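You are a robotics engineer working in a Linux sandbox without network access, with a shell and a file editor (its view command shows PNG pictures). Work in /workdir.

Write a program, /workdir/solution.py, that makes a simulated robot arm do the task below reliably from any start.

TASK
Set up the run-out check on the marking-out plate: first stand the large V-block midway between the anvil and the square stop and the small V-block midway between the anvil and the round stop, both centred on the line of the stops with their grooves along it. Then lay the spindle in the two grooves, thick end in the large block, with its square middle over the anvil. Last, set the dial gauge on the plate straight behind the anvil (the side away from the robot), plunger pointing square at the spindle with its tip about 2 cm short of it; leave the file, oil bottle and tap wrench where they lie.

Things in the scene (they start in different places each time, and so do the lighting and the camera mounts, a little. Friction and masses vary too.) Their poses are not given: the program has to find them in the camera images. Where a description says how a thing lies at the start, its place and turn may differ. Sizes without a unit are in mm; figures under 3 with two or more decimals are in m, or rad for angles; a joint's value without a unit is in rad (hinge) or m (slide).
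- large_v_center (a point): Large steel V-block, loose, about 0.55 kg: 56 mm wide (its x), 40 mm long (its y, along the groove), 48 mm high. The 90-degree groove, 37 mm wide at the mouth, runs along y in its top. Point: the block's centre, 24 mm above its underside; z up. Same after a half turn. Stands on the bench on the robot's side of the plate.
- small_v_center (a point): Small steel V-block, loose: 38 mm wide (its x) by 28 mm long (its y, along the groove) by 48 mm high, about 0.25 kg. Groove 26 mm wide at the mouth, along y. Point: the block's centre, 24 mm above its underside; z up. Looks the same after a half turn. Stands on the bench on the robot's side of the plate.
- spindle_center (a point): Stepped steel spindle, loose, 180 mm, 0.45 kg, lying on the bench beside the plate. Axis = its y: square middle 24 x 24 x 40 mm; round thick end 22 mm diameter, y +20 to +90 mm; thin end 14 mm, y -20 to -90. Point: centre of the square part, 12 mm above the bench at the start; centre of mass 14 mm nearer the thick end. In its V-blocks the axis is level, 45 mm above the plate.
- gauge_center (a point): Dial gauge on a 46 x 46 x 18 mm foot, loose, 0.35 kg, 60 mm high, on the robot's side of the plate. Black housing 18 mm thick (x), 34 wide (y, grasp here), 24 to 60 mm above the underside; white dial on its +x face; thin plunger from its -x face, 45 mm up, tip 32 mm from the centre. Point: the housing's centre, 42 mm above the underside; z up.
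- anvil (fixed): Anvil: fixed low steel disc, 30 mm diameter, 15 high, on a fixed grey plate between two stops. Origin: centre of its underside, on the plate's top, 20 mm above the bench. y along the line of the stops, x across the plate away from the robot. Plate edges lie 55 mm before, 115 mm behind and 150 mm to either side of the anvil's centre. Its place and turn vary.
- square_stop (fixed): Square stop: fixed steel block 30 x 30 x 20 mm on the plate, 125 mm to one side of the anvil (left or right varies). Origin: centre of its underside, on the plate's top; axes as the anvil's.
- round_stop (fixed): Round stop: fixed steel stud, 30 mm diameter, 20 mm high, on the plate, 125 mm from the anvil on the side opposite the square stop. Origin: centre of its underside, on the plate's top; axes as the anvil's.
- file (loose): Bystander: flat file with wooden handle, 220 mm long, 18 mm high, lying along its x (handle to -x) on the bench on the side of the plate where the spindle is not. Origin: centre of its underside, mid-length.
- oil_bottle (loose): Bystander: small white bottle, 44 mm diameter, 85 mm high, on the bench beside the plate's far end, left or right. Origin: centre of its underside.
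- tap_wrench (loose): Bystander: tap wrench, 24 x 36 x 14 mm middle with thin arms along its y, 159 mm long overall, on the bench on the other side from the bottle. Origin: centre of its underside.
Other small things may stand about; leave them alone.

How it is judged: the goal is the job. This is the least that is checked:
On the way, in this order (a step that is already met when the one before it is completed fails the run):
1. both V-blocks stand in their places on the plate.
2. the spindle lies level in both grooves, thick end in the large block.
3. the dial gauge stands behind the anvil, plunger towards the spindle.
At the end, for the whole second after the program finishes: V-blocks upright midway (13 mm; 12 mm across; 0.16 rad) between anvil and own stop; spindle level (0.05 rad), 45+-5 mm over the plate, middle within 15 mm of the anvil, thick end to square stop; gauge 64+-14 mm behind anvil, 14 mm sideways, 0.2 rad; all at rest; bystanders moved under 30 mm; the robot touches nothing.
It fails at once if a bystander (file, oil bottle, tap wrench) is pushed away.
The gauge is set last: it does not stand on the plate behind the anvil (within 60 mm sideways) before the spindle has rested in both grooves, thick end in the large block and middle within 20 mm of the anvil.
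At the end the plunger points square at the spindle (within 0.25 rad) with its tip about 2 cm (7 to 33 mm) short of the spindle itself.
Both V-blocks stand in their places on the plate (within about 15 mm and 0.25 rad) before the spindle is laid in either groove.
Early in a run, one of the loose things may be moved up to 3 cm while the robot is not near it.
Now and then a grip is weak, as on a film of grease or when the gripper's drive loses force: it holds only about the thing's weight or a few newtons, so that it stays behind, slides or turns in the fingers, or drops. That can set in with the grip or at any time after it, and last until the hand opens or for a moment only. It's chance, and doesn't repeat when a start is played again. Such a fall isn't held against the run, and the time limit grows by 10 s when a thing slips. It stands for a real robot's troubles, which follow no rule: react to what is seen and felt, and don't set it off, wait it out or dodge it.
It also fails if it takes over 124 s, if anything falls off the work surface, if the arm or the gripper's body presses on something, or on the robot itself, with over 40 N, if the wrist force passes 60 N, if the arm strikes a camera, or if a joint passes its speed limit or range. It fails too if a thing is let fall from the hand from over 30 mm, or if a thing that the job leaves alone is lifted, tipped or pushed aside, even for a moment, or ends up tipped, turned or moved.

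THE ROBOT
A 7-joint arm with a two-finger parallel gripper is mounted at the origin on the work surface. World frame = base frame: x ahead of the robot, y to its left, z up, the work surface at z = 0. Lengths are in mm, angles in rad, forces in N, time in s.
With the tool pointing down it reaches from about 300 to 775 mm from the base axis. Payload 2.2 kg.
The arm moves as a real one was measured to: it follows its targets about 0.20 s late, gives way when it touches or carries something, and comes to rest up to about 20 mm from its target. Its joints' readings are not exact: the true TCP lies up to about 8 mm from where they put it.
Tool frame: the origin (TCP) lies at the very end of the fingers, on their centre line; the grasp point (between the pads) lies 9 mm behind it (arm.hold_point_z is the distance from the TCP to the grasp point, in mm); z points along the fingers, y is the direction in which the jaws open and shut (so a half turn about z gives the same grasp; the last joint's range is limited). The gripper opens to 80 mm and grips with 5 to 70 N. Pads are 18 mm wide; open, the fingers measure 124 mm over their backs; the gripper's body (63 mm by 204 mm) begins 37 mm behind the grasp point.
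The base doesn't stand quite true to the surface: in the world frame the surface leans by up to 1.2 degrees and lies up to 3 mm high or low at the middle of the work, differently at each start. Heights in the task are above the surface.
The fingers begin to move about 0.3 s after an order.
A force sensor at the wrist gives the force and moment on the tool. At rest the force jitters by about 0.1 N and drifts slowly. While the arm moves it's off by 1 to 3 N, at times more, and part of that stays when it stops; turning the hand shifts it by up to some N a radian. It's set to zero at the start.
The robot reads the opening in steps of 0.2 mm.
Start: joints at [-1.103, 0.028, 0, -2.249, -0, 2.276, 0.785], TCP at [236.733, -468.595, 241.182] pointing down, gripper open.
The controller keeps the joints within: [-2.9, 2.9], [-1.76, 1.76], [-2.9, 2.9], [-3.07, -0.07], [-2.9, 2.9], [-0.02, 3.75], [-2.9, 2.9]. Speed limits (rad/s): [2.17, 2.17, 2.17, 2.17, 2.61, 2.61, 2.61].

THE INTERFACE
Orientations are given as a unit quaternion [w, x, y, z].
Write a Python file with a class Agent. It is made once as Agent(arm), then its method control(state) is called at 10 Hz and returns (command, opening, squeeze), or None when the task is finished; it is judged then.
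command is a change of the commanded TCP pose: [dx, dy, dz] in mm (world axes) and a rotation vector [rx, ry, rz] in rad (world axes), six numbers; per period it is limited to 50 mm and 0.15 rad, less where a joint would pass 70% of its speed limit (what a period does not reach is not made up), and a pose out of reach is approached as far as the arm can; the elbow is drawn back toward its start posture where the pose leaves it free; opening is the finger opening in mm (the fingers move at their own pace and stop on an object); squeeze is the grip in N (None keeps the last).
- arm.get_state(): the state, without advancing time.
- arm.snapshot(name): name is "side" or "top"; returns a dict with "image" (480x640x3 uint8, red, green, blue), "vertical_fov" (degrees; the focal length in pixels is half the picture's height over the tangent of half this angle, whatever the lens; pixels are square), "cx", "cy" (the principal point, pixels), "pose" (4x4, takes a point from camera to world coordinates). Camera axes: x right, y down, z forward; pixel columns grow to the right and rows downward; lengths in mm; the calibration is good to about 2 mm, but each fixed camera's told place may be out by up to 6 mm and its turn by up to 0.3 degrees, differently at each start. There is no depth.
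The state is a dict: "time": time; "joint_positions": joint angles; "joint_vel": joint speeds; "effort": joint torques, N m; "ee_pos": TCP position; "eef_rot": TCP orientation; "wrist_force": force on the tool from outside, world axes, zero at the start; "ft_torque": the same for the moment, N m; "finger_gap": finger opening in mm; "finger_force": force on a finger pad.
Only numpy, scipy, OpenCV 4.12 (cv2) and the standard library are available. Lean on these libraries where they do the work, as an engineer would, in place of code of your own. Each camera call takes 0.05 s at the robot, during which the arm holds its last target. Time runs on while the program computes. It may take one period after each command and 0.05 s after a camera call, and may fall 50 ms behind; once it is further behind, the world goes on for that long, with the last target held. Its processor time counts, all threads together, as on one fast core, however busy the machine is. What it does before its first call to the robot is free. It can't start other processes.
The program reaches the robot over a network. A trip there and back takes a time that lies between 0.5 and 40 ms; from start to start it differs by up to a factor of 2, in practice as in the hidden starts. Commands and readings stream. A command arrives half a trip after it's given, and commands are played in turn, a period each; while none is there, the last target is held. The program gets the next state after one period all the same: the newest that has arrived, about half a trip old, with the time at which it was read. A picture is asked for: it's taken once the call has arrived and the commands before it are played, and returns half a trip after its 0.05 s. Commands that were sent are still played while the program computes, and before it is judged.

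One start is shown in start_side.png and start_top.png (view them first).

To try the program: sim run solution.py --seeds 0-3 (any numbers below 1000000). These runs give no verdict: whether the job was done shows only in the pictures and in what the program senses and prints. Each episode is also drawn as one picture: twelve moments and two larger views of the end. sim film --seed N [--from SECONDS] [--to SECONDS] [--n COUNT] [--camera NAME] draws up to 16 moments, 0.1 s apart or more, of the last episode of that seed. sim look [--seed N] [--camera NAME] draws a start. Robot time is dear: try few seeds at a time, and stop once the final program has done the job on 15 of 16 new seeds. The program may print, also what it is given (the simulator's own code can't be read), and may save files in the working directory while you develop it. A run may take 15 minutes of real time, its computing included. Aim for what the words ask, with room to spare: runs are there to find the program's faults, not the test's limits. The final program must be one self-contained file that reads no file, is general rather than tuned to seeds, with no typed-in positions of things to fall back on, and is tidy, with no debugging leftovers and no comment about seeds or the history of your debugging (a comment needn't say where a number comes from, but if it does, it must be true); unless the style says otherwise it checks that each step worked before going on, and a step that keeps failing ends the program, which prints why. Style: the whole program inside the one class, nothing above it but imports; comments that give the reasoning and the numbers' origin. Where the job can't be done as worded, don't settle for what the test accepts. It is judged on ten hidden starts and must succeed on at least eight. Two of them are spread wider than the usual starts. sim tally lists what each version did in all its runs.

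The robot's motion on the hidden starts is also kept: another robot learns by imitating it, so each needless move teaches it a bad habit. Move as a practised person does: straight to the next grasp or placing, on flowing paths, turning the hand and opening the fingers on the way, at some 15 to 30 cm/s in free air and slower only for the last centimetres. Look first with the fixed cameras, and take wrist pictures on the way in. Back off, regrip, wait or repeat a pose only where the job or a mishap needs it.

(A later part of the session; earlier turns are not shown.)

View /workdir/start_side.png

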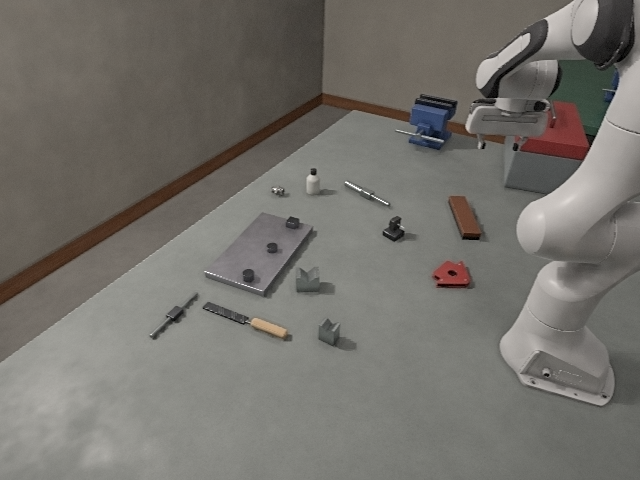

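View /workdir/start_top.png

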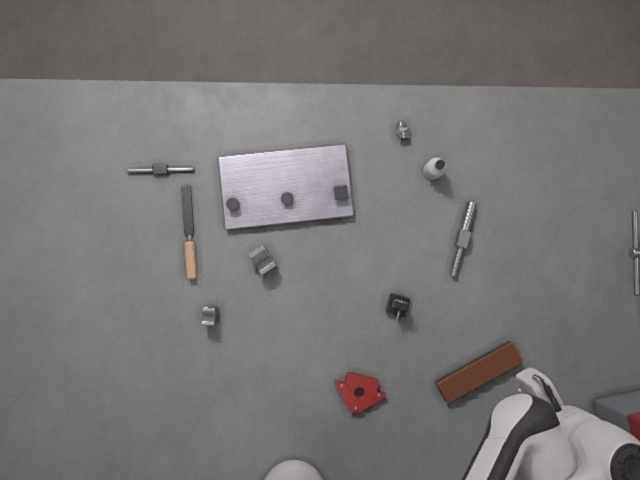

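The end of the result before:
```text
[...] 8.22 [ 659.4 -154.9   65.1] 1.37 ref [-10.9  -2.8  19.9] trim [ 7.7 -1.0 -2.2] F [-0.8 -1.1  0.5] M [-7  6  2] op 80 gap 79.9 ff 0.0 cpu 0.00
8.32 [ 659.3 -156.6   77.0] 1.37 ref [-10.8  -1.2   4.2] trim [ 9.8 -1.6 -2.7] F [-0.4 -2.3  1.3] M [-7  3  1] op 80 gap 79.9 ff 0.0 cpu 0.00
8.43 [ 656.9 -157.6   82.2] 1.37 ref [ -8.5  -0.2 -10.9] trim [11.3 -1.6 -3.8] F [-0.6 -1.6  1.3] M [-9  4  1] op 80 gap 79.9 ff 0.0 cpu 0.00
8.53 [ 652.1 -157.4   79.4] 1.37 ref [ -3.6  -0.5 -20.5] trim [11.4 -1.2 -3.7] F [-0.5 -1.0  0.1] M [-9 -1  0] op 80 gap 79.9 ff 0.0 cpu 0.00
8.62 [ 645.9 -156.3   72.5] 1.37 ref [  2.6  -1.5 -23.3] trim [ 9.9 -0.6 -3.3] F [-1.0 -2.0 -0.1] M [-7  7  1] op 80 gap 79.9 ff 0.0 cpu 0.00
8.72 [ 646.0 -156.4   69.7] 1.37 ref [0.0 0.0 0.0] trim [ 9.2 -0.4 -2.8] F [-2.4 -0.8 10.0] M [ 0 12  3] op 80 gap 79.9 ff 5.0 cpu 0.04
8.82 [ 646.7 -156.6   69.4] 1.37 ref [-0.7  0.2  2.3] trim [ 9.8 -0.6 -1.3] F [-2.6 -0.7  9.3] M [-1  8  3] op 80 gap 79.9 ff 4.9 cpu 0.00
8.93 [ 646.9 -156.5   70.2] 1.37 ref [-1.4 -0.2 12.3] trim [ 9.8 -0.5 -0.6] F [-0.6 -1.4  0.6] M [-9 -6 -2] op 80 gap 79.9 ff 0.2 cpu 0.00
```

```bash
cd /workdir; cat > fr.py <<'E'
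import pickle,numpy as np
from scipy.spatial.transform import Rotation as R
from scipy.optimize import least_squares
np.set_printoptions(suppress=True,precision=2,linewidth=220)
DH=[(0,333,0),(0,0,-1),(0,316,1),(82.5,0,1),(-82.5,384,-1),(0,0,1),(88,0,1)]
def fk(q):
    T=np.eye(4);O=[];Z=[]
    for (a,d,s),t in zip(DH,q):
        c=1-abs(s);ct,st=np.cos(t),np.sin(t)
        T=T@np.array([[ct,-st,0,a],[st*c,ct*c,-s,-s*d],[st*s,ct*s,c,c*d],[0,0,0,1]]);O.append(T[:3,3]);Z.append(T[:3,2])
    p=T[:3,3]+T[:3,2]*219.2;Z=np.array(Z)
    return p,np.r_[np.cross(Z,p-np.array(O)).T,Z.T]
if __name__=='__main__':
  log,_=pickle.load(open('log/p0.pkl','rb'))
  T=np.array([l[2]['time'] for l in log]); U=np.array([l[0] for l in log]); W=np.array([0.08, 0.23, 0.41, 0.31, 0.07, -0.05, -0.05])
  tt=np.c_[T+1e-4,T+.0999].ravel(); uu=np.stack([np.r_[U[:1],U[:-1]],U],1).reshape(-1,4)
  for i,l in enumerate(log):
    st=l[2];q=st['joint_positions'];p,J=fk(q)
    u=np.array([np.interp(T[i]-.1*np.arange(7),tt,c) for c in uu.T])@W
    e=np.r_[st['ee_pos']-u[:3],(R.from_quat(st['eef_rot'],scalar_first=True)*(R.from_euler('z',u[3])*R.from_euler('x',np.pi)).inv()).as_rotvec()]
    dq=np.linalg.solve(J[:,[0,1,3,4,5,6]],e)
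    if i%2==0: print('%.1f'%T[i],(p-st['ee_pos']).round(1)[2],e[:3].round(1),(dq*1000).round(),st['joint_vel'].round(2),q[2].round(2))
E
python3 fr.py
```

```text
0.0 0.0 [-1.4  2.1 -3.2] [-1.  2. -5.  0. -1.  0.] [-0. -0. -0. -0.  0.  0.  0.] 0.0
0.2 0.0 [-1.5  1.9 -3.1] [-1.  2. -5.  0. -1.  1.] [-0.  0. -0. -0. -0. -0. -0.] 0.0
0.4 -0.0 [-2.6  0.7 -3.4] [-4.  5. -0.  0. -5.  5.] [ 0.02 -0.    0.04 -0.04  0.    0.   -0.01] 0.0
0.6 -0.0 [-1.9 -0.9 -5.3] [ -4.  19.  15.   0. -19.  11.] [ 0.11 -0.    0.11 -0.14 -0.    0.08 -0.12] 0.02
0.8 -0.0 [ 0.9 -3.6 -7.7] [ -3.  37.  31.  -1. -25.  17.] [ 0.21 -0.07  0.19 -0.29  0.    0.2  -0.2 ] 0.05
1.0 -0.0 [ 3.  -4.2 -7.8] [ -1.  43.  38.  -5. -27.  25.] [ 0.32 -0.09  0.26 -0.36  0.    0.27 -0.24] 0.09
1.2 0.0 [ 3.5 -2.8 -6.7] [  1.  39.  35. -10. -28.  34.] [ 0.4  -0.01  0.29 -0.3   0.    0.3  -0.23] 0.15
1.4 -0.0 [ 0.9  0.1 -3.3] [  1.  20.  21.  -8. -28.  37.] [ 0.42  0.02  0.28 -0.21 -0.    0.26 -0.2 ] 0.2
1.6 0.0 [-3.   2.9  1.5] [  2.  -7.   3.   7. -29.  31.] [ 0.38  0.16  0.2  -0.04 -0.03  0.21 -0.15] 0.25
1.8 0.0 [-7.5  3.7  1.9] [  2. -20. -14.  15. -23.  25.] [ 0.3   0.19  0.09  0.   -0.12  0.18 -0.07] 0.28
2.0 0.0 [-11.4   3.8   0.1] [  0. -24. -26.  17. -15.  20.] [ 0.2   0.15  0.    0.07 -0.07  0.07 -0.05] 0.29
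2.2 0.0 [-10.6   4.2  -0.6] [  2. -20. -24.  20. -15.  15.] [ 0.08  0.07 -0.01  0.05 -0.01  0.01 -0.04] 0.29
2.4 -0.0 [-9.3  4.3 -1.1] [  3. -15. -19.  18. -15.  11.] [ 0.08  0.01 -0.09  0.01 -0.    0.   -0.03] 0.28
2.6 0.0 [-8.9  3.6 -1.4] [  1. -13. -18.  13. -15.  10.] [ 0.09  0.   -0.09  0.    0.    0.   -0.01] 0.26
2.8 0.0 [-8.8  3.5 -1.5] [  1. -13. -17.   8. -15.  11.] [ 0.09  0.   -0.08  0.    0.    0.   -0.  ] 0.24
3.0 -0.0 [-8.8  3.4 -1.6] [  2. -12. -17.   5. -15.  13.] [ 0.08  0.   -0.08  0.   -0.   -0.   -0.  ] 0.23
3.2 0.0 [-8.9  3.2 -1.7] [  1. -12. -17.   1. -15.  15.] [ 0.07  0.   -0.07  0.    0.    0.   -0.  ] 0.21
3.4 0.0 [-8.9  3.  -1.8] [  1. -11. -16.  -2. -15.  16.] [ 0.07  0.   -0.07  0.   -0.    0.   -0.  ] 0.2
3.7 0.0 [-8.9  2.2 -1.9] [ -0. -10. -15.  -6. -15.  18.] [ 0.05 -0.   -0.04 -0.   -0.    0.   -0.01] 0.18
3.9 -0.0 [-7.1  0.5 -1.9] [ -2.  -5.  -8.  -8. -17.  17.] [ 0.14 -0.   -0.    0.   -0.   -0.   -0.02] 0.18
4.1 -0.0 [-2.2 -3.1 -3.6] [ -7.  13.  13. -13. -23.  17.] [ 0.31 -0.    0.11 -0.07 -0.    0.04  0.  ] 0.18
4.3 0.0 [ 1.9 -3.2 -7.9] [ -8.  35.  28. -16. -23.  11.] [ 0.43 -0.03  0.27 -0.1  -0.    0.05  0.  ] 0.23
4.5 -0.0 [ 2.4 -1.7 -8.2] [ -7.  37.  28. -12. -22.   0.] [ 0.5  -0.02  0.28 -0.01 -0.    0.    0.08] 0.28
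4.7 0.0 [-2.9 -0.9 -6.9] [ -4.  20.   8.   4. -15.  -7.] [ 0.47 -0.    0.19  0.02 -0.    0.    0.09] 0.33
4.9 -0.0 [-8.2 -2.5 -3.3] [ -2.  -7. -18.  21.  -4. -15.] [ 0.34  0.    0.04  0.07 -0.04  0.    0.05] 0.35
5.1 0.0 [-9.1 -3.6 -0.6] [ -1. -21. -28.  27.   4. -20.] [ 0.12  0.03  0.    0.05 -0.01 -0.    0.  ] 0.35
5.3 0.0 [-8.5 -3.1 -1.2] [ -1. -17. -26.  26.   5. -19.] [ 0.09  0.02 -0.11  0.01 -0.   -0.   -0.  ] 0.34
5.5 -0.0 [-7.6 -3.4 -2.1] [ -2. -13. -23.  19.   4. -14.] [ 0.1   0.   -0.11  0.    0.    0.   -0.  ] 0.32
5.7 -0.0 [-7.4 -3.3 -2.3] [ -2. -11. -22.  13.   4. -10.] [ 0.11  0.   -0.1   0.    0.    0.    0.  ] 0.3
5.9 -0.0 [-7.3 -3.3 -2.4] [ -2. -11. -21.   8.   4.  -6.] [ 0.1  0.  -0.1  0.  -0.   0.   0. ] 0.28
6.1 -0.0 [-7.2 -3.5 -2.6] [ -2. -10. -21.   4.   4.  -3.] [ 0.09 -0.   -0.09  0.   -0.   -0.    0.  ] 0.26
6.3 -0.0 [-7.1 -3.7 -2.7] [ -2.  -9. -21.  -1.   4.   0.] [ 0.08  0.   -0.08  0.    0.    0.   -0.  ] 0.24
6.6 -0.0 [-7.  -3.8 -2.5] [ -2. -10. -20.  -5.   3.   3.] [ 0.06 -0.   -0.06  0.   -0.    0.   -0.  ] 0.22
6.8 0.0 [-7.4 -4.2 -1.3] [ -2. -13. -20.  -5.  -4.   3.] [ 0.08  0.03 -0.08 -0.   -0.    0.    0.  ] 0.21
7.0 0.0 [-8.6 -4.3  0.6] [ -2. -19. -19.   1. -15.  -1.] [ 0.08  0.11 -0.08  0.    0.    0.1  -0.  ] 0.19
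7.2 0.0 [-9.  -4.   0.9] [ -1. -20. -19.   9. -18.  -7.] [ 0.07  0.14 -0.08  0.   -0.    0.13 -0.  ] 0.18
7.4 -0.0 [-9.5 -4.  -0.3] [ -1. -16. -19.  13. -17.  -9.] [ 0.06  0.08 -0.06  0.01 -0.    0.06  0.  ] 0.16
7.6 -0.0 [-9.  -3.9 -1.1] [ -2. -13. -17.  10. -16.  -7.] [ 0.05  0.01 -0.05  0.01 -0.    0.   -0.  ] 0.15
7.8 -0.0 [-8.3 -3.8 -1.3] [ -2. -11. -16.   5. -15.  -4.] [ 0.05  0.   -0.05  0.   -0.   -0.    0.  ] 0.14
8.0 -0.0 [-8.2 -3.9 -1.4] [ -2. -10. -15.   1. -15.  -1.] [ 0.04 -0.   -0.04  0.   -0.    0.    0.  ] 0.13
8.2 -0.0 [-8.2 -4.1 -1.5] [ -2. -10. -15.  -2. -15.   2.] [ 0.04  0.   -0.04  0.   -0.   -0.   -0.  ] 0.12
8.4 0.0 [-8.1 -4.2 -1.5] [ -2. -10. -15.  -6. -16.   4.] [ 0.04  0.   -0.04  0.   -0.   -0.    0.  ] 0.12
8.6 -0.0 [-8.1 -4.3 -1.6] [ -2. -10. -15.  -9. -16.   6.] [ 0.04 -0.   -0.03  0.   -0.    0.   -0.  ] 0.11
8.9 -0.0 [-8.4 -4.  -1.7] [ -1. -10. -16. -12. -15.  13.] [ 0.02 -0.   -0.02  0.01 -0.   -0.    0.  ] 0.1
9.1 0.0 [-9.  -2.5 -1.1] [  2. -13. -19. -15. -10.  21.] [-0.    0.01 -0.09  0.06 -0.    0.   -0.4 ] 0.09
9.3 -0.0 [-9.8  1.3 -0.3] [  9. -19. -30. -22.  11.  35.] [-0.23  0.09 -0.05  0.22  0.   -0.06 -1.02] 0.08
9.5 -0.0 [-11.4   1.4   0.3] [  8. -26. -42. -23.  22.  49.] [-0.41  0.18 -0.01  0.43  0.   -0.23 -1.48] 0.07
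9.7 0.0 [-12.7  -0.3   1.3] [  3. -34. -51. -20.  26.  58.] [-0.39  0.26 -0.    0.55  0.   -0.28 -1.52] 0.07
9.9 0.0 [-13.3  -1.9   0.9] [ -1. -36. -57. -16.  30.  60.] [-0.27  0.27 -0.    0.51  0.   -0.24 -1.17] 0.07
10.1 -0.0 [-12.2  -2.5  -1. ] [ -4. -29. -53. -13.  31.  56.] [-0.12  0.19  0.    0.32 -0.   -0.14 -0.6 ] 0.07
10.3 -0.0 [-9.6 -1.2 -3.3] [ -2. -18. -42. -12.  29.  46.] [ 0.    0.07  0.    0.1  -0.   -0.04 -0.14] 0.07
10.5 -0.0 [-7.4 -1.  -4.1] [ -1. -11. -32. -12.  25.  30.] [-0.    0.01 -0.    0.01 -0.   -0.01 -0.03] 0.07
10.7 -0.0 [-6.6 -1.5 -3.9] [ -2.  -9. -29. -12.  23.  22.] [ 0.    0.    0.    0.   -0.   -0.   -0.01] 0.07
10.9 0.0 [-6.6 -1.5 -3.9] [ -2.  -9. -29. -12.  23.  20.] [-0.   -0.   -0.   -0.    0.    0.   -0.01] 0.07
11.1 0.0 [-6.6 -1.5 -3.9] [ -2.  -9. -29. -12.  23.  19.] [ 0.  0.  0. -0.  0. -0. -0.] 0.07
11.3 0.0 [-6.6 -1.3 -3.9] [ -2.  -9. -29. -12.  23.  19.] [ 0.  0. -0. -0.  0. -0. -0.] 0.07
11.6 -0.0 [-6.6 -1.2 -3.9] [ -1.  -9. -29. -14.  23.  20.] [ 0.01  0.   -0.01 -0.   -0.   -0.   -0.  ] 0.07
11.8 0.0 [-6.6 -1.5 -4. ] [ -2.  -9. -29. -15.  23.  19.] [ 0.03  0.   -0.02  0.    0.01  0.    0.  ] 0.07
12.0 0.0 [-6.6 -1.3 -4. ] [ -1.  -9. -29. -14.  23.  16.] [ 0.04  0.   -0.01  0.    0.01  0.   -0.  ] 0.07
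12.2 0.0 [-6.6 -1.2 -4. ] [ -1.  -9. -29. -14.  23.  15.] [ 0.02  0.   -0.02  0.    0.01 -0.   -0.  ] 0.06
12.4 0.0 [-6.6 -1.3 -4. ] [ -1.  -9. -29. -14.  23.  16.] [ 0.01 -0.   -0.02 -0.    0.01 -0.    0.  ] 0.06
12.6 -0.0 [-6.5 -1.4 -4. ] [ -1.  -9. -29. -15.  23.  18.] [ 0.02 -0.   -0.02 -0.    0.01  0.    0.  ] 0.06
12.8 0.0 [-6.5 -1.3 -4. ] [ -1.  -9. -29. -15.  23.  19.] [ 0.02  0.   -0.01 -0.    0.01 -0.   -0.  ] 0.05
13.0 -0.0 [-6.5 -1.3 -4.1] [ -1.  -9. -29. -15.  23.  20.] [ 0.01 -0.   -0.01 -0.    0.01 -0.   -0.  ] 0.05
13.2 0.0 [-6.5 -1.3 -4.1] [ -1.  -9. -29. -15.  23.  20.] [ 0.01  0.   -0.01  0.    0.01 -0.   -0.  ] 0.05
13.5 0.0 [-6.4 -1.2 -4.1] [ -1.  -8. -28. -15.  23.  18.] [ 0.01  0.   -0.01  0.    0.01  0.    0.  ] 0.04
13.7 0.0 [-5.1 -1.4 -4.1] [ -2.  -5. -23. -10.  21.   2.] [ 0.02 -0.   -0.06  0.    0.08 -0.    0.07] 0.04
13.9 0.0 [-0.4 -2.3 -4.9] [ -3.   8.  -3.  -7.  12. -13.] [ 0.05  0.   -0.14 -0.03  0.09  0.    0.55] 0.02
14.1 -0.0 [ 3.3 -2.6 -9.7] [ -3.  32.  24.  -7.  -6. -24.] [ 0.08 -0.07 -0.23 -0.16  0.12 -0.    1.  ] -0.02
14.3 0.0 [  5.3  -3.1 -11.4] [ -3.  45.  42. -10. -23. -65.] [ 0.05 -0.19 -0.27 -0.31  0.11  0.09  1.15] -0.07
14.5 -0.0 [  6.6  -4.1 -10.7] [  -4.   48.   48.  -15.  -27. -174.] [-0.   -0.24 -0.28 -0.38  0.08  0.13  1.14] -0.13
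14.7 0.0 [  6.4  -4.4 -10. ] [  -2.   47.   46.  -21.  -25. -328.] [-0.   -0.24 -0.31 -0.38  0.05  0.13  1.14] -0.19
14.9 0.0 [ 5.5 -3.  -9.5] [   2.   44.   39.  -27.  -20. -486.] [-0.08 -0.21 -0.25 -0.33  0.01  0.11  1.15] -0.24
15.1 -0.0 [ 3.9 -2.7 -8.8] [   3.   40.   32.  -29.  -16. -607.] [-0.13 -0.17 -0.19 -0.26 -0.    0.08  1.18] -0.29
15.3 0.0 [ 2.3 -2.2 -8.2] [   3.   36.   26.  -27.  -15. -657.] [-0.12 -0.12 -0.12 -0.18  0.    0.05  1.14] -0.32
15.5 -0.0 [ 1.3 -0.6 -7.7] [   5.   31.   22.  -21.  -16. -660.] [-0.13 -0.08 -0.02 -0.1   0.    0.03  0.78] -0.33
15.7 0.0 [ 0.5  0.3 -7.3] [   6.   28.   19.  -17.  -16. -651.] [-0.08 -0.04 -0.   -0.05 -0.    0.01  0.36] -0.33
15.9 0.0 [-0.6 -0.5 -7. ] [   2.   26.   17.  -14.  -17. -640.] [-0.09 -0.01  0.08 -0.01 -0.    0.    0.1 ] -0.33
16.1 0.0 [-0.7 -0.1 -7.1] [   3.   26.   17.  -10.  -18. -630.] [-0.1  -0.    0.11  0.    0.    0.    0.03] -0.31
16.3 0.0 [-0.5  0.4 -7.3] [   3.   26.   17.   -5.  -18. -627.] [-0.1  -0.    0.1   0.    0.    0.    0.01] -0.29
16.5 0.0 [-0.5  0.6 -7.4] [   3.   27.   18.   -2.  -19. -629.] [-0.1  -0.    0.09  0.   -0.    0.    0.  ] -0.27
16.7 0.0 [-0.3  0.8 -7.5] [   3.   27.   18.    2.  -20. -630.] [-0.09 -0.    0.09  0.   -0.01  0.    0.01] -0.25
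16.9 0.0 [-0.3  0.9 -7.5] [   3.   27.   18.    2.  -21. -631.] [-0.08 -0.    0.08 -0.   -0.02  0.    0.01] -0.23
17.2 0.0 [-0.3  0.7 -7.5] [   3.   27.   19.    2.  -21. -631.] [-0.03 -0.    0.03  0.   -0.01 -0.    0.  ] -0.21
17.4 0.0 [-0.2  0.4 -7.5] [   2.   27.   19.    2.  -21. -631.] [-0.05 -0.01  0.08 -0.01 -0.02  0.    0.  ] -0.2
17.6 0.0 [ 0.1  0.  -7.7] [   2.   29.   21.    0.  -22. -627.] [ 0.   -0.03  0.16 -0.04 -0.05  0.01 -0.  ] -0.18
17.8 0.0 [ 0.6 -1.1 -8.1] [  -0.   32.   25.   -3.  -23. -612.] [ 0.03 -0.06  0.3  -0.08 -0.09  0.02 -0.01] -0.13
18.0 -0.0 [ 1.1 -2.1 -8. ] [  -3.   34.   27.   -4.  -24. -599.] [ 0.23 -0.05  0.34 -0.07 -0.05  0.02 -0.15] -0.07
18.2 0.0 [ 1.  -0.8 -7.2] [  -1.   30.   25.   -3.  -24. -592.] [ 0.35 -0.    0.39  0.   -0.05  0.01 -0.22] 0.0
18.4 -0.0 [-5.3  0.1 -5.3] [  -0.    9.   -1.   -0.  -14. -589.] [ 0.41  0.01  0.38  0.09 -0.1  -0.   -0.26] 0.08
18.6 0.0 [-9.6 -1.6  0.7] [  -0.  -24.  -32.   14.    8. -598.] [ 0.41  0.2   0.32  0.32 -0.16 -0.02 -0.3 ] 0.15
18.8 -0.0 [-12.7  -4.    2.7] [  -1.  -40.  -52.   21.   22. -601.] [ 0.37  0.35  0.22  0.51 -0.19 -0.17 -0.33] 0.21
19.0 0.0 [-13.9  -6.    2.4] [  -2.  -44.  -61.   22.   28. -601.] [ 0.32  0.39  0.11  0.55 -0.16 -0.2  -0.33] 0.24
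19.2 -0.0 [-13.2  -6.8   1. ] [  -4.  -40.  -61.   21.   29. -601.] [ 0.25  0.32  0.02  0.47 -0.09 -0.17 -0.29] 0.25
19.4 -0.0 [-11.5  -6.3  -1. ] [  -4.  -31.  -53.   20.   28. -604.] [ 0.15  0.21 -0.    0.3  -0.02 -0.11 -0.19] 0.25
19.6 -0.0 [-9.8 -4.1 -2.7] [  -3.  -20.  -42.   22.   23. -611.] [ 0.08  0.09 -0.04  0.12 -0.   -0.04 -0.09] 0.25
19.8 -0.0 [-7.3 -3.9 -3.6] [  -3.  -13.  -34.   13.   22. -614.] [ 0.07  0.01 -0.08  0.02  0.   -0.01 -0.04] 0.24
20.0 0.0 [-5.8 -4.4 -4. ] [  -4.  -10.  -31.    2.   23. -614.] [ 0.07  0.   -0.08  0.01 -0.    0.   -0.02] 0.22
20.2 -0.0 [-5.2 -4.7 -4.3] [  -4.  -10.  -31.   -8.   25. -609.] [ 0.08 -0.   -0.07  0.    0.    0.   -0.01] 0.2
20.4 0.0 [-5.  -4.8 -4.6] [  -3.   -9.  -30.  -13.   26. -607.] [ 0.07 -0.   -0.07  0.    0.04  0.   -0.03] 0.19
20.6 0.0 [-4.9 -4.8 -4.9] [  -3.   -8.  -29.  -14.   25. -606.] [ 0.06 -0.   -0.06  0.    0.04 -0.   -0.03] 0.18
20.8 -0.0 [-4.8 -4.8 -5.1] [  -3.   -7.  -29.  -14.   25. -606.] [ 0.06  0.   -0.06  0.    0.04 -0.   -0.03] 0.16
21.1 -0.0 [-4.7 -4.1 -5.3] [  -2.   -5.  -27.  -15.   24. -606.] [ 0.03  0.   -0.04 -0.    0.03  0.   -0.01] 0.15
21.4 -0.0 [-2.8 -2.6 -5.8] [  -1.    2.  -16.  -16.   19. -604.] [ 0.01  0.   -0.09  0.    0.06  0.   -0.  ] 0.14
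21.6 -0.0 [ 2.   1.2 -8.8] [   2.   25.   15.  -24.    3. -598.] [-0.01 -0.05 -0.21 -0.13  0.11  0.    0.  ] 0.11
21.8 0.0 [  4.6   3.6 -11.5] [   7.   43.   39.  -35.  -17. -592.] [-0.19 -0.2  -0.22 -0.31  0.13  0.09  0.  ] 0.06
21.9 -0.0 [  7.2   2.  -11. ] [   4.   47.   46.  -38.  -21. -592.] [-0.3  -0.23 -0.25 -0.35  0.12  0.12 -0.02] 0.02
22.1 0.0 [ 6.6 -0.7 -9.8] [   1.   43.   41.  -39.  -20. -595.] [-0.32 -0.18 -0.24 -0.27  0.1   0.09 -0.03] -0.03
22.4 0.0 [ 3.9 -1.8 -8.7] [   0.   35.   30.  -39.  -17. -596.] [-0.27 -0.1  -0.18 -0.14  0.07  0.04 -0.02] -0.08
22.6 -0.0 [ 1.4 -1.5 -7.9] [   2.   28.   21.  -38.  -14. -595.] [-0.18 -0.04 -0.08 -0.05  0.03  0.02  0.  ] -0.1
22.8 -0.0 [ 0.2 -0.2 -7.7] [   4.   25.   17.  -36.  -13. -595.] [-0.07 -0.01 -0.   -0.01  0.01  0.   -0.  ] -0.11
22.9 0.0 [-0.1  0.1 -7.8] [   5.   24.   16.  -36.  -13. -595.] [-0. -0. -0. -0. -0.  0.  0.] -0.11
23.1 0.0 [-0.1 -1.  -7.8] [   2.   24.   16.  -36.  -13. -595.] [-0.  0. -0. -0. -0. -0. -0.] -0.11
23.4 0.0 [-0.1 -1.2 -7.8] [   2.   24.   16.  -35.  -13. -596.] [-0.03  0.    0.03 -0.   -0.    0.    0.  ] -0.1
23.6 -0.0 [-0.1 -1.1 -7.9] [   2.   25.   16.  -33.  -14. -597.] [-0.03 -0.    0.03  0.    0.    0.   -0.  ] -0.1
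23.8 0.0 [-0.1 -1.  -7.9] [   2.   25.   17.  -30.  -14. -599.] [-0.03 -0.    0.03 -0.    0.   -0.   -0.  ] -0.09
```

```bash
cd /workdir; cat > probe3.py <<'E'
import numpy as np, pickle
class Agent:
    def __init__(s, arm):
        s.g=s.run(); s.log=[]
    def run(s):
        p0=np.array([236.733,-468.595,241.182,-1.103]); S=[]; t=0; c=p0.copy()
        for i,q in enumerate([(450,-150,-1.5),(650,60,-1.4),(400,200,-1.),(620,-80,-1.5),(560,350,0),(680,0,1.5),(420,-100,.2),(730,0,0)]):
            d=np.array([q[0]-c[0],q[1]-c[1],0,q[2]-c[3]]); T=max(np.hypot(*d[:2])/170,abs(d[3])/.65)
            up=200-c[2] if i else 0
            S+=[(np.array([0,0,up,0]),t,.7),(d,t+.3,T),(np.array([0,0,125-c[2]-up,0]),t+T-.1,1.)]; t+=T+1.7; c=np.array([*q[:2],125,q[2]])
        p=p0
        for k in range(int(t*10)):
            e=lambda u:(lambda u:u**3*(10-15*u+6*u*u))(np.clip(u,0,1))
            x=p0+sum(d*e((k/10+.1-a)/T) for d,a,T in S); d=x-p; p=x; s.log.append((p,80,s.st))
            yield [d[0],d[1],d[2],0,0,d[3]],80,40
        pickle.dump((s.log,[]),open('/workdir/id.pkl','wb'))
    def control(s, st):
        s.st=st
        return next(s.g,None)
E
sim run probe3.py --seeds 3-3
cat > fr2.py <<'E'
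from fr import *
log,_=pickle.load(open('id.pkl','rb'))
U=np.array([l[0] for l in log]); N=len(U); U6=np.c_[U[:,:3],np.zeros((N,2)),U[:,3]]
Q=np.array([l[2]['joint_positions'] for l in log]); J=np.array([fk(q)[1] for q in Q])
Y=np.array([np.r_[l[2]['ee_pos'],(R.from_quat(l[2]['eef_rot'],scalar_first=True)*(R.from_euler('z',l[0][3])*R.from_euler('x',np.pi)).inv()).as_rotvec()+[0,0,l[0][3]]] for l in log])
Jm=J.copy(); Jm[:,:3]/=1000
dU=np.diff(U6,axis=0,prepend=U6[:1]); dU[:,:3]/=1000
dq=np.einsum('nij,nj->ni',np.linalg.pinv(Jm),dU)
def lag(X,W): 
    Xp=np.r_[np.repeat(X[:1],8,0),X]; return sum(w*Xp[7-j:7-j+N] for j,w in enumerate(W))
def states(d0):
    s=np.zeros(7);o=[]
    for d in dq: s=s+(np.sign(d)-s)*(1-np.exp(-abs(d)/d0)); o.append(s)
    return np.array(o)
Kq=np.diag([40,30,50,25,35,25,10.])
def model(p,kind):
    W=np.r_[p[:6],1-p[:6].sum()]; s=states(abs(p[6]))
    if kind==0: e=0*U6
    elif kind==1: e=np.einsum('nij,nj->ni',J,-s*p[7:14]*.01)
    else:
        K=Kq+Jm.transpose(0,2,1)@np.diag([750*p[14]]*3+[15*p[15]]*3)@Jm
        e=np.einsum('nij,nj->ni',J@np.linalg.inv(K),-s*p[7:14])
    return lag(U6+e,W)
for kind in (0,1,2):
    def res(p):
        r=(Y-model(p,kind))*[1,1,1,100,100,100]; return np.r_[(r-r.mean(0)).ravel(),(p[14:]-1)*3]
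    o=least_squares(res,np.r_[.08,.23,.41,.31,.07,-.05,.003,[.5]*7,1,1],x_scale='jac')
    r=Y-model(o.x,kind); print(kind,o.x.round(3).tolist(),'\n mean',r.mean(0),'std',r.std(0)*[1,1,1,1000,1000,1000])
    rest=[i for i in range(8,N-1) if abs(dU[i-3:i+1]).max()<1e-9 and abs(dU[i+1]).max()>0]; print(r[rest,:3].T)
E
python3 fr2.py
```

```text
seed 3: ran (31.4 s)
  peaks (forces smoothed over 0.04 s; joint_speed as a share of its limit): {'wrist_N': 1.63, 'joint_speed': 0.63}
seed 3 drawn, picture: /workdir/pics/film_44_3.png
1 run
0 [0.505, -1.163, 2.114, -1.322, 1.689, -1.094, 0.003, 0.5, 0.5, 0.5, 0.5, 0.5, 0.5, 0.5, 1.0, 1.0] 
 mean [-4.6  -0.45 -5.23 -0.    0.01 -0.  ] std [ 6.09  4.01  3.33 11.19 13.51 11.15]
[[-6.97 -8.97 -5.94 -8.87 -6.53 -8.46 -6.56]
 [ 2.24 -2.16 -3.04  1.02 -6.08 -1.23  0.55]
 [-4.74 -4.53 -2.94 -4.41 -5.64 -5.57 -2.75]]
1 [0.11, 0.047, 0.333, 0.451, 0.317, -0.439, 0.001, -0.779, 0.097, -0.564, 0.012, -0.532, 0.645, -0.14, 1.0, 1.0] 
 mean [-4.25 -1.36 -5.3  -0.    0.01 -0.  ] std [ 5.28  4.26  2.68 11.81 10.23 10.75]
[[-4.84 -7.69 -5.66 -7.58 -5.13 -7.28 -5.65]
 [ 4.94 -2.73 -1.01  1.52 -6.   -1.19 -0.63]
 [-4.68 -4.4  -2.88 -4.34 -5.48 -5.6  -2.67]]
2 [0.118, 0.04, 0.548, 0.273, 0.187, -0.109, 0.026, -1.685, 4.618, 1.569, 2.582, 0.815, 0.075, 1.037, 2.149, 4.924] 
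 mean [-4.67 -0.48 -6.55 -0.    0.01 -0.  ] std [ 3.11  2.8   2.61  9.27 13.3   9.23]
[[ -5.77  -6.17  -5.44  -6.28  -4.06  -6.2   -5.83]
 [  3.08  -1.93  -2.14   0.56  -5.61  -0.62  -0.21]
 [-10.95  -9.26  -9.3   -9.28 -10.26 -10.02  -9.23]]
```

```bash
cd /workdir; cat > fr3.py <<'E'
exec(open('fr2.py').read().split('for kind in (0,1,2)')[0])
W=np.array([0.08, 0.23, 0.41, 0.31, 0.07, -0.05, -0.05])
E=Y-lag(U6,W); V=np.array([l[2]['joint_vel'] for l in log]); tau=np.array([l[2]['effort'] for l in log])
for i in range(30,150,1):
    a=np.arctan2(Y[i,1],Y[i,0]); Rz=np.array([[np.cos(a),np.sin(a),0],[-np.sin(a),np.cos(a),0],[0,0,1]])
    print(i,(Rz@dU[i,:3]*1e4).round(),(Rz@E[i,:3]).round(1),(E[i,3:]*1000).round(),V[i].round(2))
E
python3 fr3.py
```

```text
30 [  0.   0. -32.] [-7.3 -1.3  4. ] [11. 14.  7.] [ 0.11  0.47 -0.14 -0.05 -0.2   0.46  0.14]
31 [ 0.  0. -2.] [-7.4 -1.1  2.2] [15. 17.  6.] [ 0.11  0.37 -0.14  0.   -0.13  0.31  0.09]
32 [0. 0. 0.] [-7.6 -0.8  0. ] [18. 19.  5.] [ 0.11  0.2  -0.12 -0.   -0.05  0.18  0.04]
33 [0. 0. 0.] [-7.8 -0.4 -1.8] [20. 20.  5.] [ 0.1   0.06 -0.1   0.    0.    0.06  0.  ]
34 [0. 0. 0.] [-7.6 -0.2 -2.7] [20. 20.  6.] [ 0.09  0.   -0.09  0.   -0.    0.02  0.  ]
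35 [0. 0. 0.] [-7.4  0.1 -3.7] [18. 19.  7.] [ 0.09 -0.   -0.08  0.    0.    0.01 -0.  ]
36 [0. 0. 0.] [-7.3  0.1 -4.4] [17. 19.  7.] [ 0.08  0.   -0.08  0.    0.    0.   -0.  ]
37 [0. 0. 0.] [-7.3  0.1 -4.6] [16. 20.  8.] [ 0.08 -0.   -0.08  0.   -0.    0.    0.  ]
38 [0. 0. 0.] [-7.3 -0.1 -4.7] [15. 20.  8.] [ 0.08  0.   -0.08  0.    0.    0.    0.  ]
39 [0. 0. 2.] [-7.3 -0.2 -4.8] [14. 20.  8.] [ 0.07 -0.   -0.07  0.    0.    0.    0.  ]
40 [ 0.  0. 46.] [-7.3 -0.3 -4.9] [13. 21.  8.] [ 0.07  0.   -0.07 -0.   -0.    0.   -0.  ]
41 [  0.   0. 129.] [-7.3 -0.4 -5.4] [12. 21.  8.] [ 0.07  0.   -0.07  0.   -0.   -0.    0.  ]
42 [  0.   0. 189.] [-6.8 -0.5 -7.2] [11. 20.  8.] [ 0.06 -0.01 -0.06  0.02 -0.    0.    0.  ]
43 [  6.  14. 192.] [ -4.6  -0.7 -10.5] [ 8. 15.  9.] [ 0.05 -0.11 -0.04  0.04 -0.   -0.07  0.  ]
44 [ 22.  48. 137.] [ -2.5  -1.4 -14.1] [ 3. 13.  7.] [ 0.05 -0.27 -0.03  0.09  0.06 -0.34  0.  ]
45 [44. 95. 54.] [ -0.6  -2.2 -16. ] [ 0. 13.  2.] [ 0.07 -0.38 -0.03  0.12  0.09 -0.47 -0.  ]
46 [ 69. 146.   3.] [  0.7  -2.7 -15. ] [-4. 10. -0.] [ 0.1  -0.38 -0.01  0.12  0.08 -0.44  0.  ]
47 [ 94. 194.   0.] [  0.4  -3.  -12.1] [-8.  5.  4.] [ 0.16 -0.24 -0.    0.11  0.05 -0.28  0.  ]
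48 [119. 234.   0.] [-1.7 -3.9 -8.9] [-11.  -1.  11.] [ 0.24 -0.03 -0.    0.13  0.   -0.13  0.15]
49 [142. 260.   0.] [-5.2 -5.  -5.7] [-11.  -4.  13.] [ 0.28  0.08  0.06  0.18 -0.   -0.07  0.26]
50 [162. 270.   0.] [-9.1 -5.1 -2.4] [-9. -8. 12.] [ 0.31  0.21  0.12  0.31 -0.   -0.08  0.35]
51 [175. 264.   0.] [-12.3  -3.8  -0.1] [ -3. -11.  11.] [ 0.34  0.34  0.14  0.46 -0.01 -0.11  0.4 ]
52 [179. 242.   0.] [-14.5  -2.4   1.1] [  2. -13.  10.] [ 0.37  0.44  0.12  0.58 -0.11 -0.15  0.45]
53 [170. 208.   0.] [-16.2  -1.5   1.7] [  4. -13.  10.] [ 0.39  0.5   0.08  0.67 -0.15 -0.19  0.45]
54 [149. 167.   0.] [-17.4  -0.9   1.8] [  5. -13.  11.] [ 0.39  0.53  0.04  0.73 -0.16 -0.22  0.4 ]
55 [118. 123.  -0.] [-18.   -0.4   1.4] [  7. -12.  11.] [ 0.37  0.53  0.    0.73 -0.13 -0.23  0.33]
56 [ 81.  79. -16.] [-18.    0.1   0.5] [  9. -10.  10.] [ 0.31  0.5   0.    0.69 -0.1  -0.23  0.26]
57 [ 44.  41. -53.] [-17.4   1.1  -0.5] [12. -8. 10.] [ 0.25  0.43 -0.    0.61 -0.07 -0.2   0.19]
58 [ 15.  13. -95.] [-16.1   2.1  -1.5] [15. -5. 10.] [ 0.2   0.35 -0.03  0.47 -0.04 -0.14  0.12]
59 [   1.    1. -126.] [-14.4   2.3  -2.2] [17. -4.  9.] [ 0.16  0.28 -0.08  0.3  -0.01 -0.04  0.05]
60 [   0.    0. -140.] [-12.9   1.8  -2.6] [18. -1.  9.] [ 0.12  0.23 -0.1   0.16 -0.   -0.    0.01]
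61 [   0.    0. -131.] [-13.1   0.9  -2.5] [16. 10.  8.] [ 0.09  0.21 -0.11  0.06 -0.    0.02 -0.  ]
62 [   0.    0. -103.] [-12.9   0.2  -1.7] [15. 19.  6.] [ 0.08  0.22 -0.11 -0.   -0.    0.17  0.  ]
63 [  0.   0. -62.] [-12.1  -0.1  -1.2] [15. 22.  5.] [ 0.08  0.23 -0.11 -0.   -0.    0.21 -0.  ]
64 [  0.   0. -23.] [-11.4  -0.1  -1.5] [15. 24.  4.] [ 0.08  0.21 -0.1  -0.    0.    0.2   0.  ]
65 [ 0.  0. -2.] [-11.3  -0.1  -2.6] [14. 26.  4.] [ 0.08  0.16 -0.08 -0.   -0.    0.15 -0.  ]
66 [0. 0. 0.] [-11.3  -0.   -3.7] [13. 27.  4.] [ 0.07  0.08 -0.07  0.    0.    0.08 -0.  ]
67 [0. 0. 0.] [-11.1  -0.1  -4.2] [11. 27.  5.] [ 0.06  0.02 -0.06  0.01  0.    0.02  0.  ]
68 [0. 0. 0.] [-10.6  -0.3  -4.1] [ 8. 25.  5.] [ 0.05 -0.   -0.05  0.02 -0.   -0.    0.  ]
69 [0. 0. 0.] [-9.7 -0.5 -4.1] [ 5. 23.  6.] [ 0.05  0.   -0.05  0.02  0.   -0.   -0.  ]
70 [0. 0. 0.] [-9.3 -0.8 -4.3] [ 3. 22.  6.] [ 0.05  0.   -0.05  0.01 -0.    0.    0.  ]
71 [0. 0. 0.] [-9.1 -1.1 -4.4] [ 0. 22.  7.] [ 0.05 -0.   -0.05  0.   -0.   -0.   -0.  ]
72 [0. 0. 0.] [-9.1 -1.3 -4.5] [-2. 22.  7.] [ 0.04 -0.   -0.05  0.   -0.   -0.   -0.  ]
73 [0. 0. 1.] [-9.1 -1.6 -4.6] [-5. 22.  8.] [ 0.04  0.   -0.04  0.   -0.    0.    0.  ]
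74 [ 0.  0. 41.] [-9.1 -1.8 -4.7] [-7. 22.  8.] [ 0.04  0.   -0.04  0.    0.01  0.   -0.  ]
75 [  0.   0. 124.] [-9.  -1.8 -5.1] [-8. 22.  7.] [ 0.04  0.   -0.04  0.01  0.02 -0.    0.  ]
76 [ -0.   0. 186.] [-8.3 -1.7 -6.6] [-8. 20.  5.] [ 0.03  0.   -0.03  0.03  0.03 -0.    0.  ]
77 [-11.   8. 193.] [-5.8 -1.5 -9.8] [-7. 14.  3.] [ 0.03 -0.04 -0.03  0.06  0.04  0.    0.  ]
78 [-42.  29. 141.] [ -2.6  -1.5 -13.6] [-6.  7.  0.] [ 0.02 -0.15 -0.02  0.09  0.04 -0.19  0.  ]
79 [-85.  58.  58.] [ -0.1  -1.8 -15.8] [-6.  4. -4.] [ 0.02 -0.27 -0.01  0.07  0.05 -0.31  0.  ]
80 [-132.   91.    4.] [  2.   -2.1 -15. ] [-7.  0. -7.] [ 0.04 -0.33 -0.    0.    0.05 -0.3  -0.03]
81 [-177.  123.    0.] [  5.4  -2.2 -11.8] [-7. -3. -9.] [ 0.07 -0.3  -0.   -0.1   0.04 -0.16 -0.06]
82 [-214.  152.    0.] [ 8.9 -2.3 -9.4] [ -7.  -5. -10.] [ 0.12 -0.3  -0.   -0.34  0.03 -0.   -0.07]
83 [-240.  176.    0.] [10.2 -2.6 -9.2] [-10.   6. -11.] [ 0.16 -0.33  0.01 -0.51  0.02  0.01 -0.09]
84 [-250.  192.    0.] [ 11.7  -2.6 -10.1] [-13.  18. -12.] [ 0.17 -0.4   0.07 -0.66  0.02  0.17 -0.09]
85 [-245.  200.    0.] [ 14.1  -1.9 -11.1] [-14.  25. -13.] [ 0.19 -0.48  0.13 -0.77  0.04  0.23 -0.08]
86 [-225.  197.    0.] [ 16.1  -1.  -11.7] [-14.  29. -14.] [ 0.21 -0.55  0.16 -0.82  0.06  0.23 -0.08]
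87 [-193.  184.    0.] [ 17.    0.  -11.5] [-14.  32. -14.] [ 0.24 -0.59  0.17 -0.83  0.08  0.21 -0.07]
88 [-152.  159.    0.] [ 16.5   0.7 -10.6] [-15.  33. -15.] [ 0.26 -0.59  0.17 -0.79  0.11  0.18 -0.06]
89 [-109.  124.   -1.] [14.9  1.1 -9.6] [-16.  34. -15.] [ 0.27 -0.55  0.15 -0.7   0.12  0.15 -0.05]
90 [-68.  83. -20.] [12.5  1.  -8.7] [-18.  33. -15.] [ 0.26 -0.49  0.12 -0.59  0.11  0.12 -0.03]
91 [-33.  44. -59.] [ 9.6  0.4 -7.9] [-20.  31. -15.] [ 0.23 -0.39  0.07 -0.47  0.09  0.1  -0.02]
92 [  -9.   13. -100.] [ 6.8 -0.6 -6.8] [-21.  28. -15.] [ 0.19 -0.28  0.02 -0.35  0.05  0.11 -0.01]
93 [  -0.    0. -129.] [ 4.2 -1.7 -5.5] [-22.  24. -14.] [ 0.12 -0.13  0.   -0.26  0.01  0.18  0.  ]
94 [   0.    0. -140.] [ 1.8 -2.2 -4. ] [-21.  19. -13.] [ 0.05  0.01  0.   -0.21 -0.    0.26 -0.  ]
95 [   0.    0. -128.] [-1.2 -2.  -1.3] [-18.  15. -12.] [ 0.01  0.1  -0.   -0.19 -0.    0.33 -0.  ]
96 [  0.   0. -97.] [-3.8 -1.3  1.7] [-13.  13. -11.] [ 0.03  0.22 -0.04 -0.14 -0.    0.37  0.  ]
97 [  0.   0. -56.] [-5.6 -0.5  3.3] [ -8.  14. -12.] [ 0.05  0.3  -0.06 -0.08 -0.    0.37  0.  ]
98 [  0.   0. -18.] [-6.4 -0.2  3.3] [ -5.  17. -11.] [ 0.05  0.31 -0.08 -0.03 -0.05  0.31 -0.  ]
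99 [ 0.  0. -1.] [-6.6 -0.3  2.2] [-3. 21. -9.] [ 0.06  0.25 -0.08  0.   -0.04  0.22  0.  ]
100 [0. 0. 0.] [-6.8 -0.5  0.4] [-3. 24. -8.] [ 0.06  0.14 -0.07 -0.   -0.02  0.12 -0.  ]
101 [0. 0. 0.] [-7.  -0.4 -1.1] [-2. 25. -8.] [ 0.06  0.05 -0.06  0.    0.    0.04  0.  ]
102 [0. 0. 0.] [-6.9 -0.3 -1.9] [-2. 25. -8.] [ 0.06 -0.   -0.06  0.   -0.    0.01  0.  ]
103 [0. 0. 0.] [-6.7 -0.1 -2.4] [-2. 24. -7.] [ 0.06 -0.   -0.05  0.   -0.    0.   -0.  ]
104 [0. 0. 0.] [-6.7  0.  -2.8] [-3. 24. -7.] [ 0.06 -0.   -0.05  0.   -0.    0.    0.  ]
105 [0. 0. 0.] [-6.7 -0.  -2.9] [-3. 24. -7.] [ 0.05  0.   -0.05  0.    0.    0.    0.  ]
106 [0. 0. 0.] [-6.7 -0.1 -2.9] [-3. 24. -7.] [ 0.05  0.   -0.05 -0.   -0.   -0.   -0.  ]
107 [0. 0. 3.] [-6.7 -0.1 -3. ] [-4. 24. -7.] [ 0.05  0.   -0.05  0.    0.    0.   -0.  ]
108 [ 0.  0. 52.] [-6.7 -0.2 -3. ] [-4. 23. -7.] [ 0.05 -0.   -0.05 -0.    0.   -0.   -0.  ]
109 [  0.   0. 135.] [-6.7 -0.2 -3.5] [-4. 23. -7.] [ 0.04  0.   -0.04  0.   -0.   -0.    0.  ]
110 [  0.  -1. 191.] [-6.5 -0.2 -5.8] [-4. 23. -6.] [ 0.04 -0.01 -0.04  0.01  0.   -0.    0.  ]
111 [  2. -12. 189.] [-4.7 -0.3 -9.8] [-2. 17. -6.] [ 0.04 -0.11 -0.03  0.04 -0.   -0.09  0.  ]
112 [  8. -39. 130.] [ -2.7  -0.8 -13.9] [-4. 14. -6.] [ 0.04 -0.29 -0.04  0.09 -0.   -0.38  0.  ]
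113 [ 16. -77.  47.] [ -0.6  -1.3 -16. ] [-8. 12. -6.] [ 0.03 -0.41 -0.05  0.12 -0.   -0.5   0.  ]
114 [  26. -121.    2.] [  1.   -1.6 -15. ] [-11.   6.  -6.] [ 0.02 -0.41 -0.07  0.09 -0.   -0.44  0.  ]
115 [  37. -166.    0.] [  0.9  -1.3 -12.2] [-11.  -1.  -8.] [-0.   -0.29 -0.12  0.04  0.   -0.27 -0.01]
116 [  51. -208.    0.] [-0.8 -0.1 -9.4] [-10.  -6.  -9.] [ 0.   -0.11 -0.2   0.02  0.   -0.1  -0.04]
117 [  66. -245.    0.] [-3.1  2.  -7.4] [-7. -7. -9.] [-0.05  0.01 -0.24  0.04 -0.   -0.02 -0.08]
118 [  83. -272.    0.] [-6.1  3.6 -5.1] [-5. -8. -9.] [-0.16  0.06 -0.25  0.1  -0.   -0.02 -0.12]
119 [ 103. -289.    0.] [-8.5  4.2 -2.9] [-2. -9. -9.] [-0.23  0.14 -0.27  0.2  -0.   -0.03 -0.15]
120 [ 122. -293.    0.] [-10.2   4.1  -1.5] [ -0. -11.  -9.] [-0.27  0.23 -0.28  0.3  -0.   -0.05 -0.16]
121 [ 137. -285.    0.] [-11.6   3.6  -0.6] [  0. -12.  -8.] [-0.29  0.3  -0.27  0.39 -0.   -0.08 -0.15]
122 [ 148. -266.    0.] [-12.9   2.9   0. ] [ -2. -13.  -7.] [-0.3   0.37 -0.26  0.48 -0.   -0.1  -0.13]
123 [ 150. -238.    0.] [-14.1   2.    0.4] [ -6. -14.  -5.] [-0.3   0.42 -0.23  0.55  0.   -0.13 -0.11]
124 [ 143. -204.    0.] [-15.2   1.1   0.6] [-10. -13.  -3.] [-0.3   0.45 -0.19  0.59  0.07 -0.15 -0.1 ]
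125 [ 128. -165.    0.] [-15.9   0.6   0.4] [-11. -12.  -3.] [-0.29  0.46 -0.14  0.62  0.1  -0.17 -0.09]
126 [ 105. -126.    0.] [-16.2   0.2   0.1] [-12. -11.  -2.] [-0.27  0.45 -0.1   0.61  0.1  -0.18 -0.06]
127 [ 78. -88.  -1.] [-16.1  -0.1  -0.6] [-13.  -9.  -2.] [-0.24  0.42 -0.06  0.57  0.09 -0.18 -0.03]
128 [ 50. -53. -22.] [-15.5  -0.3  -1.5] [-13.  -7.  -2.] [-0.21  0.37 -0.02  0.51  0.07 -0.16 -0.01]
129 [ 25. -25. -61.] [-14.5  -0.3  -2.4] [-14.  -5.  -2.] [-0.16  0.3  -0.    0.41  0.05 -0.13  0.  ]
130 [   7.   -7. -102.] [-13.2  -0.4  -3. ] [-15.  -4.  -2.] [-0.11  0.24 -0.    0.29  0.03 -0.07  0.  ]
131 [   0.   -0. -131.] [-11.7  -0.8  -3. ] [-16.  -3.  -2.] [-0.06  0.2   0.    0.17  0.02  0.   -0.  ]
132 [   0.    0. -140.] [-11.5  -1.2  -2.7] [-16.   4.  -3.] [-0.03  0.18  0.01  0.08  0.02  0.   -0.  ]
133 [   0.    0. -127.] [-12.3  -1.3  -1.8] [-15.  15.  -3.] [-0.04  0.2   0.05  0.01  0.01  0.11 -0.  ]
134 [  0.   0. -95.] [-11.9  -0.9  -0.6] [-15.  20.  -3.] [-0.05  0.24  0.07  0.    0.01  0.2  -0.  ]
135 [  0.   0. -54.] [-10.9  -0.7  -0.2] [-15.  22.  -3.] [-0.06  0.25  0.07  0.    0.01  0.23  0.  ]
136 [  0.   0. -16.] [-10.4  -0.7  -0.9] [-15.  24.  -3.] [-0.06  0.22  0.07 -0.    0.    0.2  -0.  ]
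137 [ 0.  0. -0.] [-10.3  -0.8  -2.3] [-15.  26.  -3.] [-0.05  0.16  0.06  0.    0.    0.14  0.  ]
138 [0. 0. 0.] [-10.4  -1.   -3.5] [-15.  27.  -3.] [-0.05  0.07  0.05  0.    0.    0.07 -0.  ]
139 [0. 0. 0.] [-10.4  -1.   -4. ] [-13.  27.  -3.] [-0.04  0.01  0.04  0.    0.    0.01  0.  ]
140 [0. 0. 0.] [-9.9 -0.8 -4. ] [-12.  26.  -4.] [-0.04  0.    0.04  0.02  0.    0.   -0.  ]
141 [0. 0. 0.] [-9.3 -0.7 -4.1] [-10.  24.  -4.] [-0.04  0.    0.04  0.01  0.   -0.    0.  ]
142 [0. 0. 0.] [-9.  -0.5 -4.2] [-8. 24. -4.] [-0.03 -0.    0.03  0.   -0.    0.    0.  ]
143 [0. 0. 0.] [-8.9 -0.3 -4.3] [-7. 23. -4.] [-0.03  0.    0.03  0.   -0.    0.    0.  ]
144 [0. 0. 0.] [-8.9 -0.1 -4.4] [-5. 23. -5.] [-0.03 -0.    0.03 -0.   -0.    0.   -0.  ]
145 [0. 0. 4.] [-8.9  0.  -4.5] [-4. 23. -5.] [-0.03 -0.    0.03  0.    0.   -0.    0.  ]
146 [ 0.  0. 57.] [-8.9  0.2 -4.5] [-3. 23. -5.] [-0.03  0.    0.03  0.    0.    0.    0.  ]
147 [  0.   0. 139.] [-8.8  0.3 -5. ] [-1. 23. -5.] [-0.03  0.    0.03  0.01  0.    0.    0.  ]
148 [ -0.   0. 193.] [-7.9  0.4 -6.8] [-0. 20. -6.] [-0.02  0.    0.02  0.04  0.    0.    0.  ]
149 [ -2.   9. 187.] [ -5.    0.5 -10.4] [-0. 13. -6.] [-0.02 -0.06  0.01  0.06  0.   -0.03  0.  ]
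```

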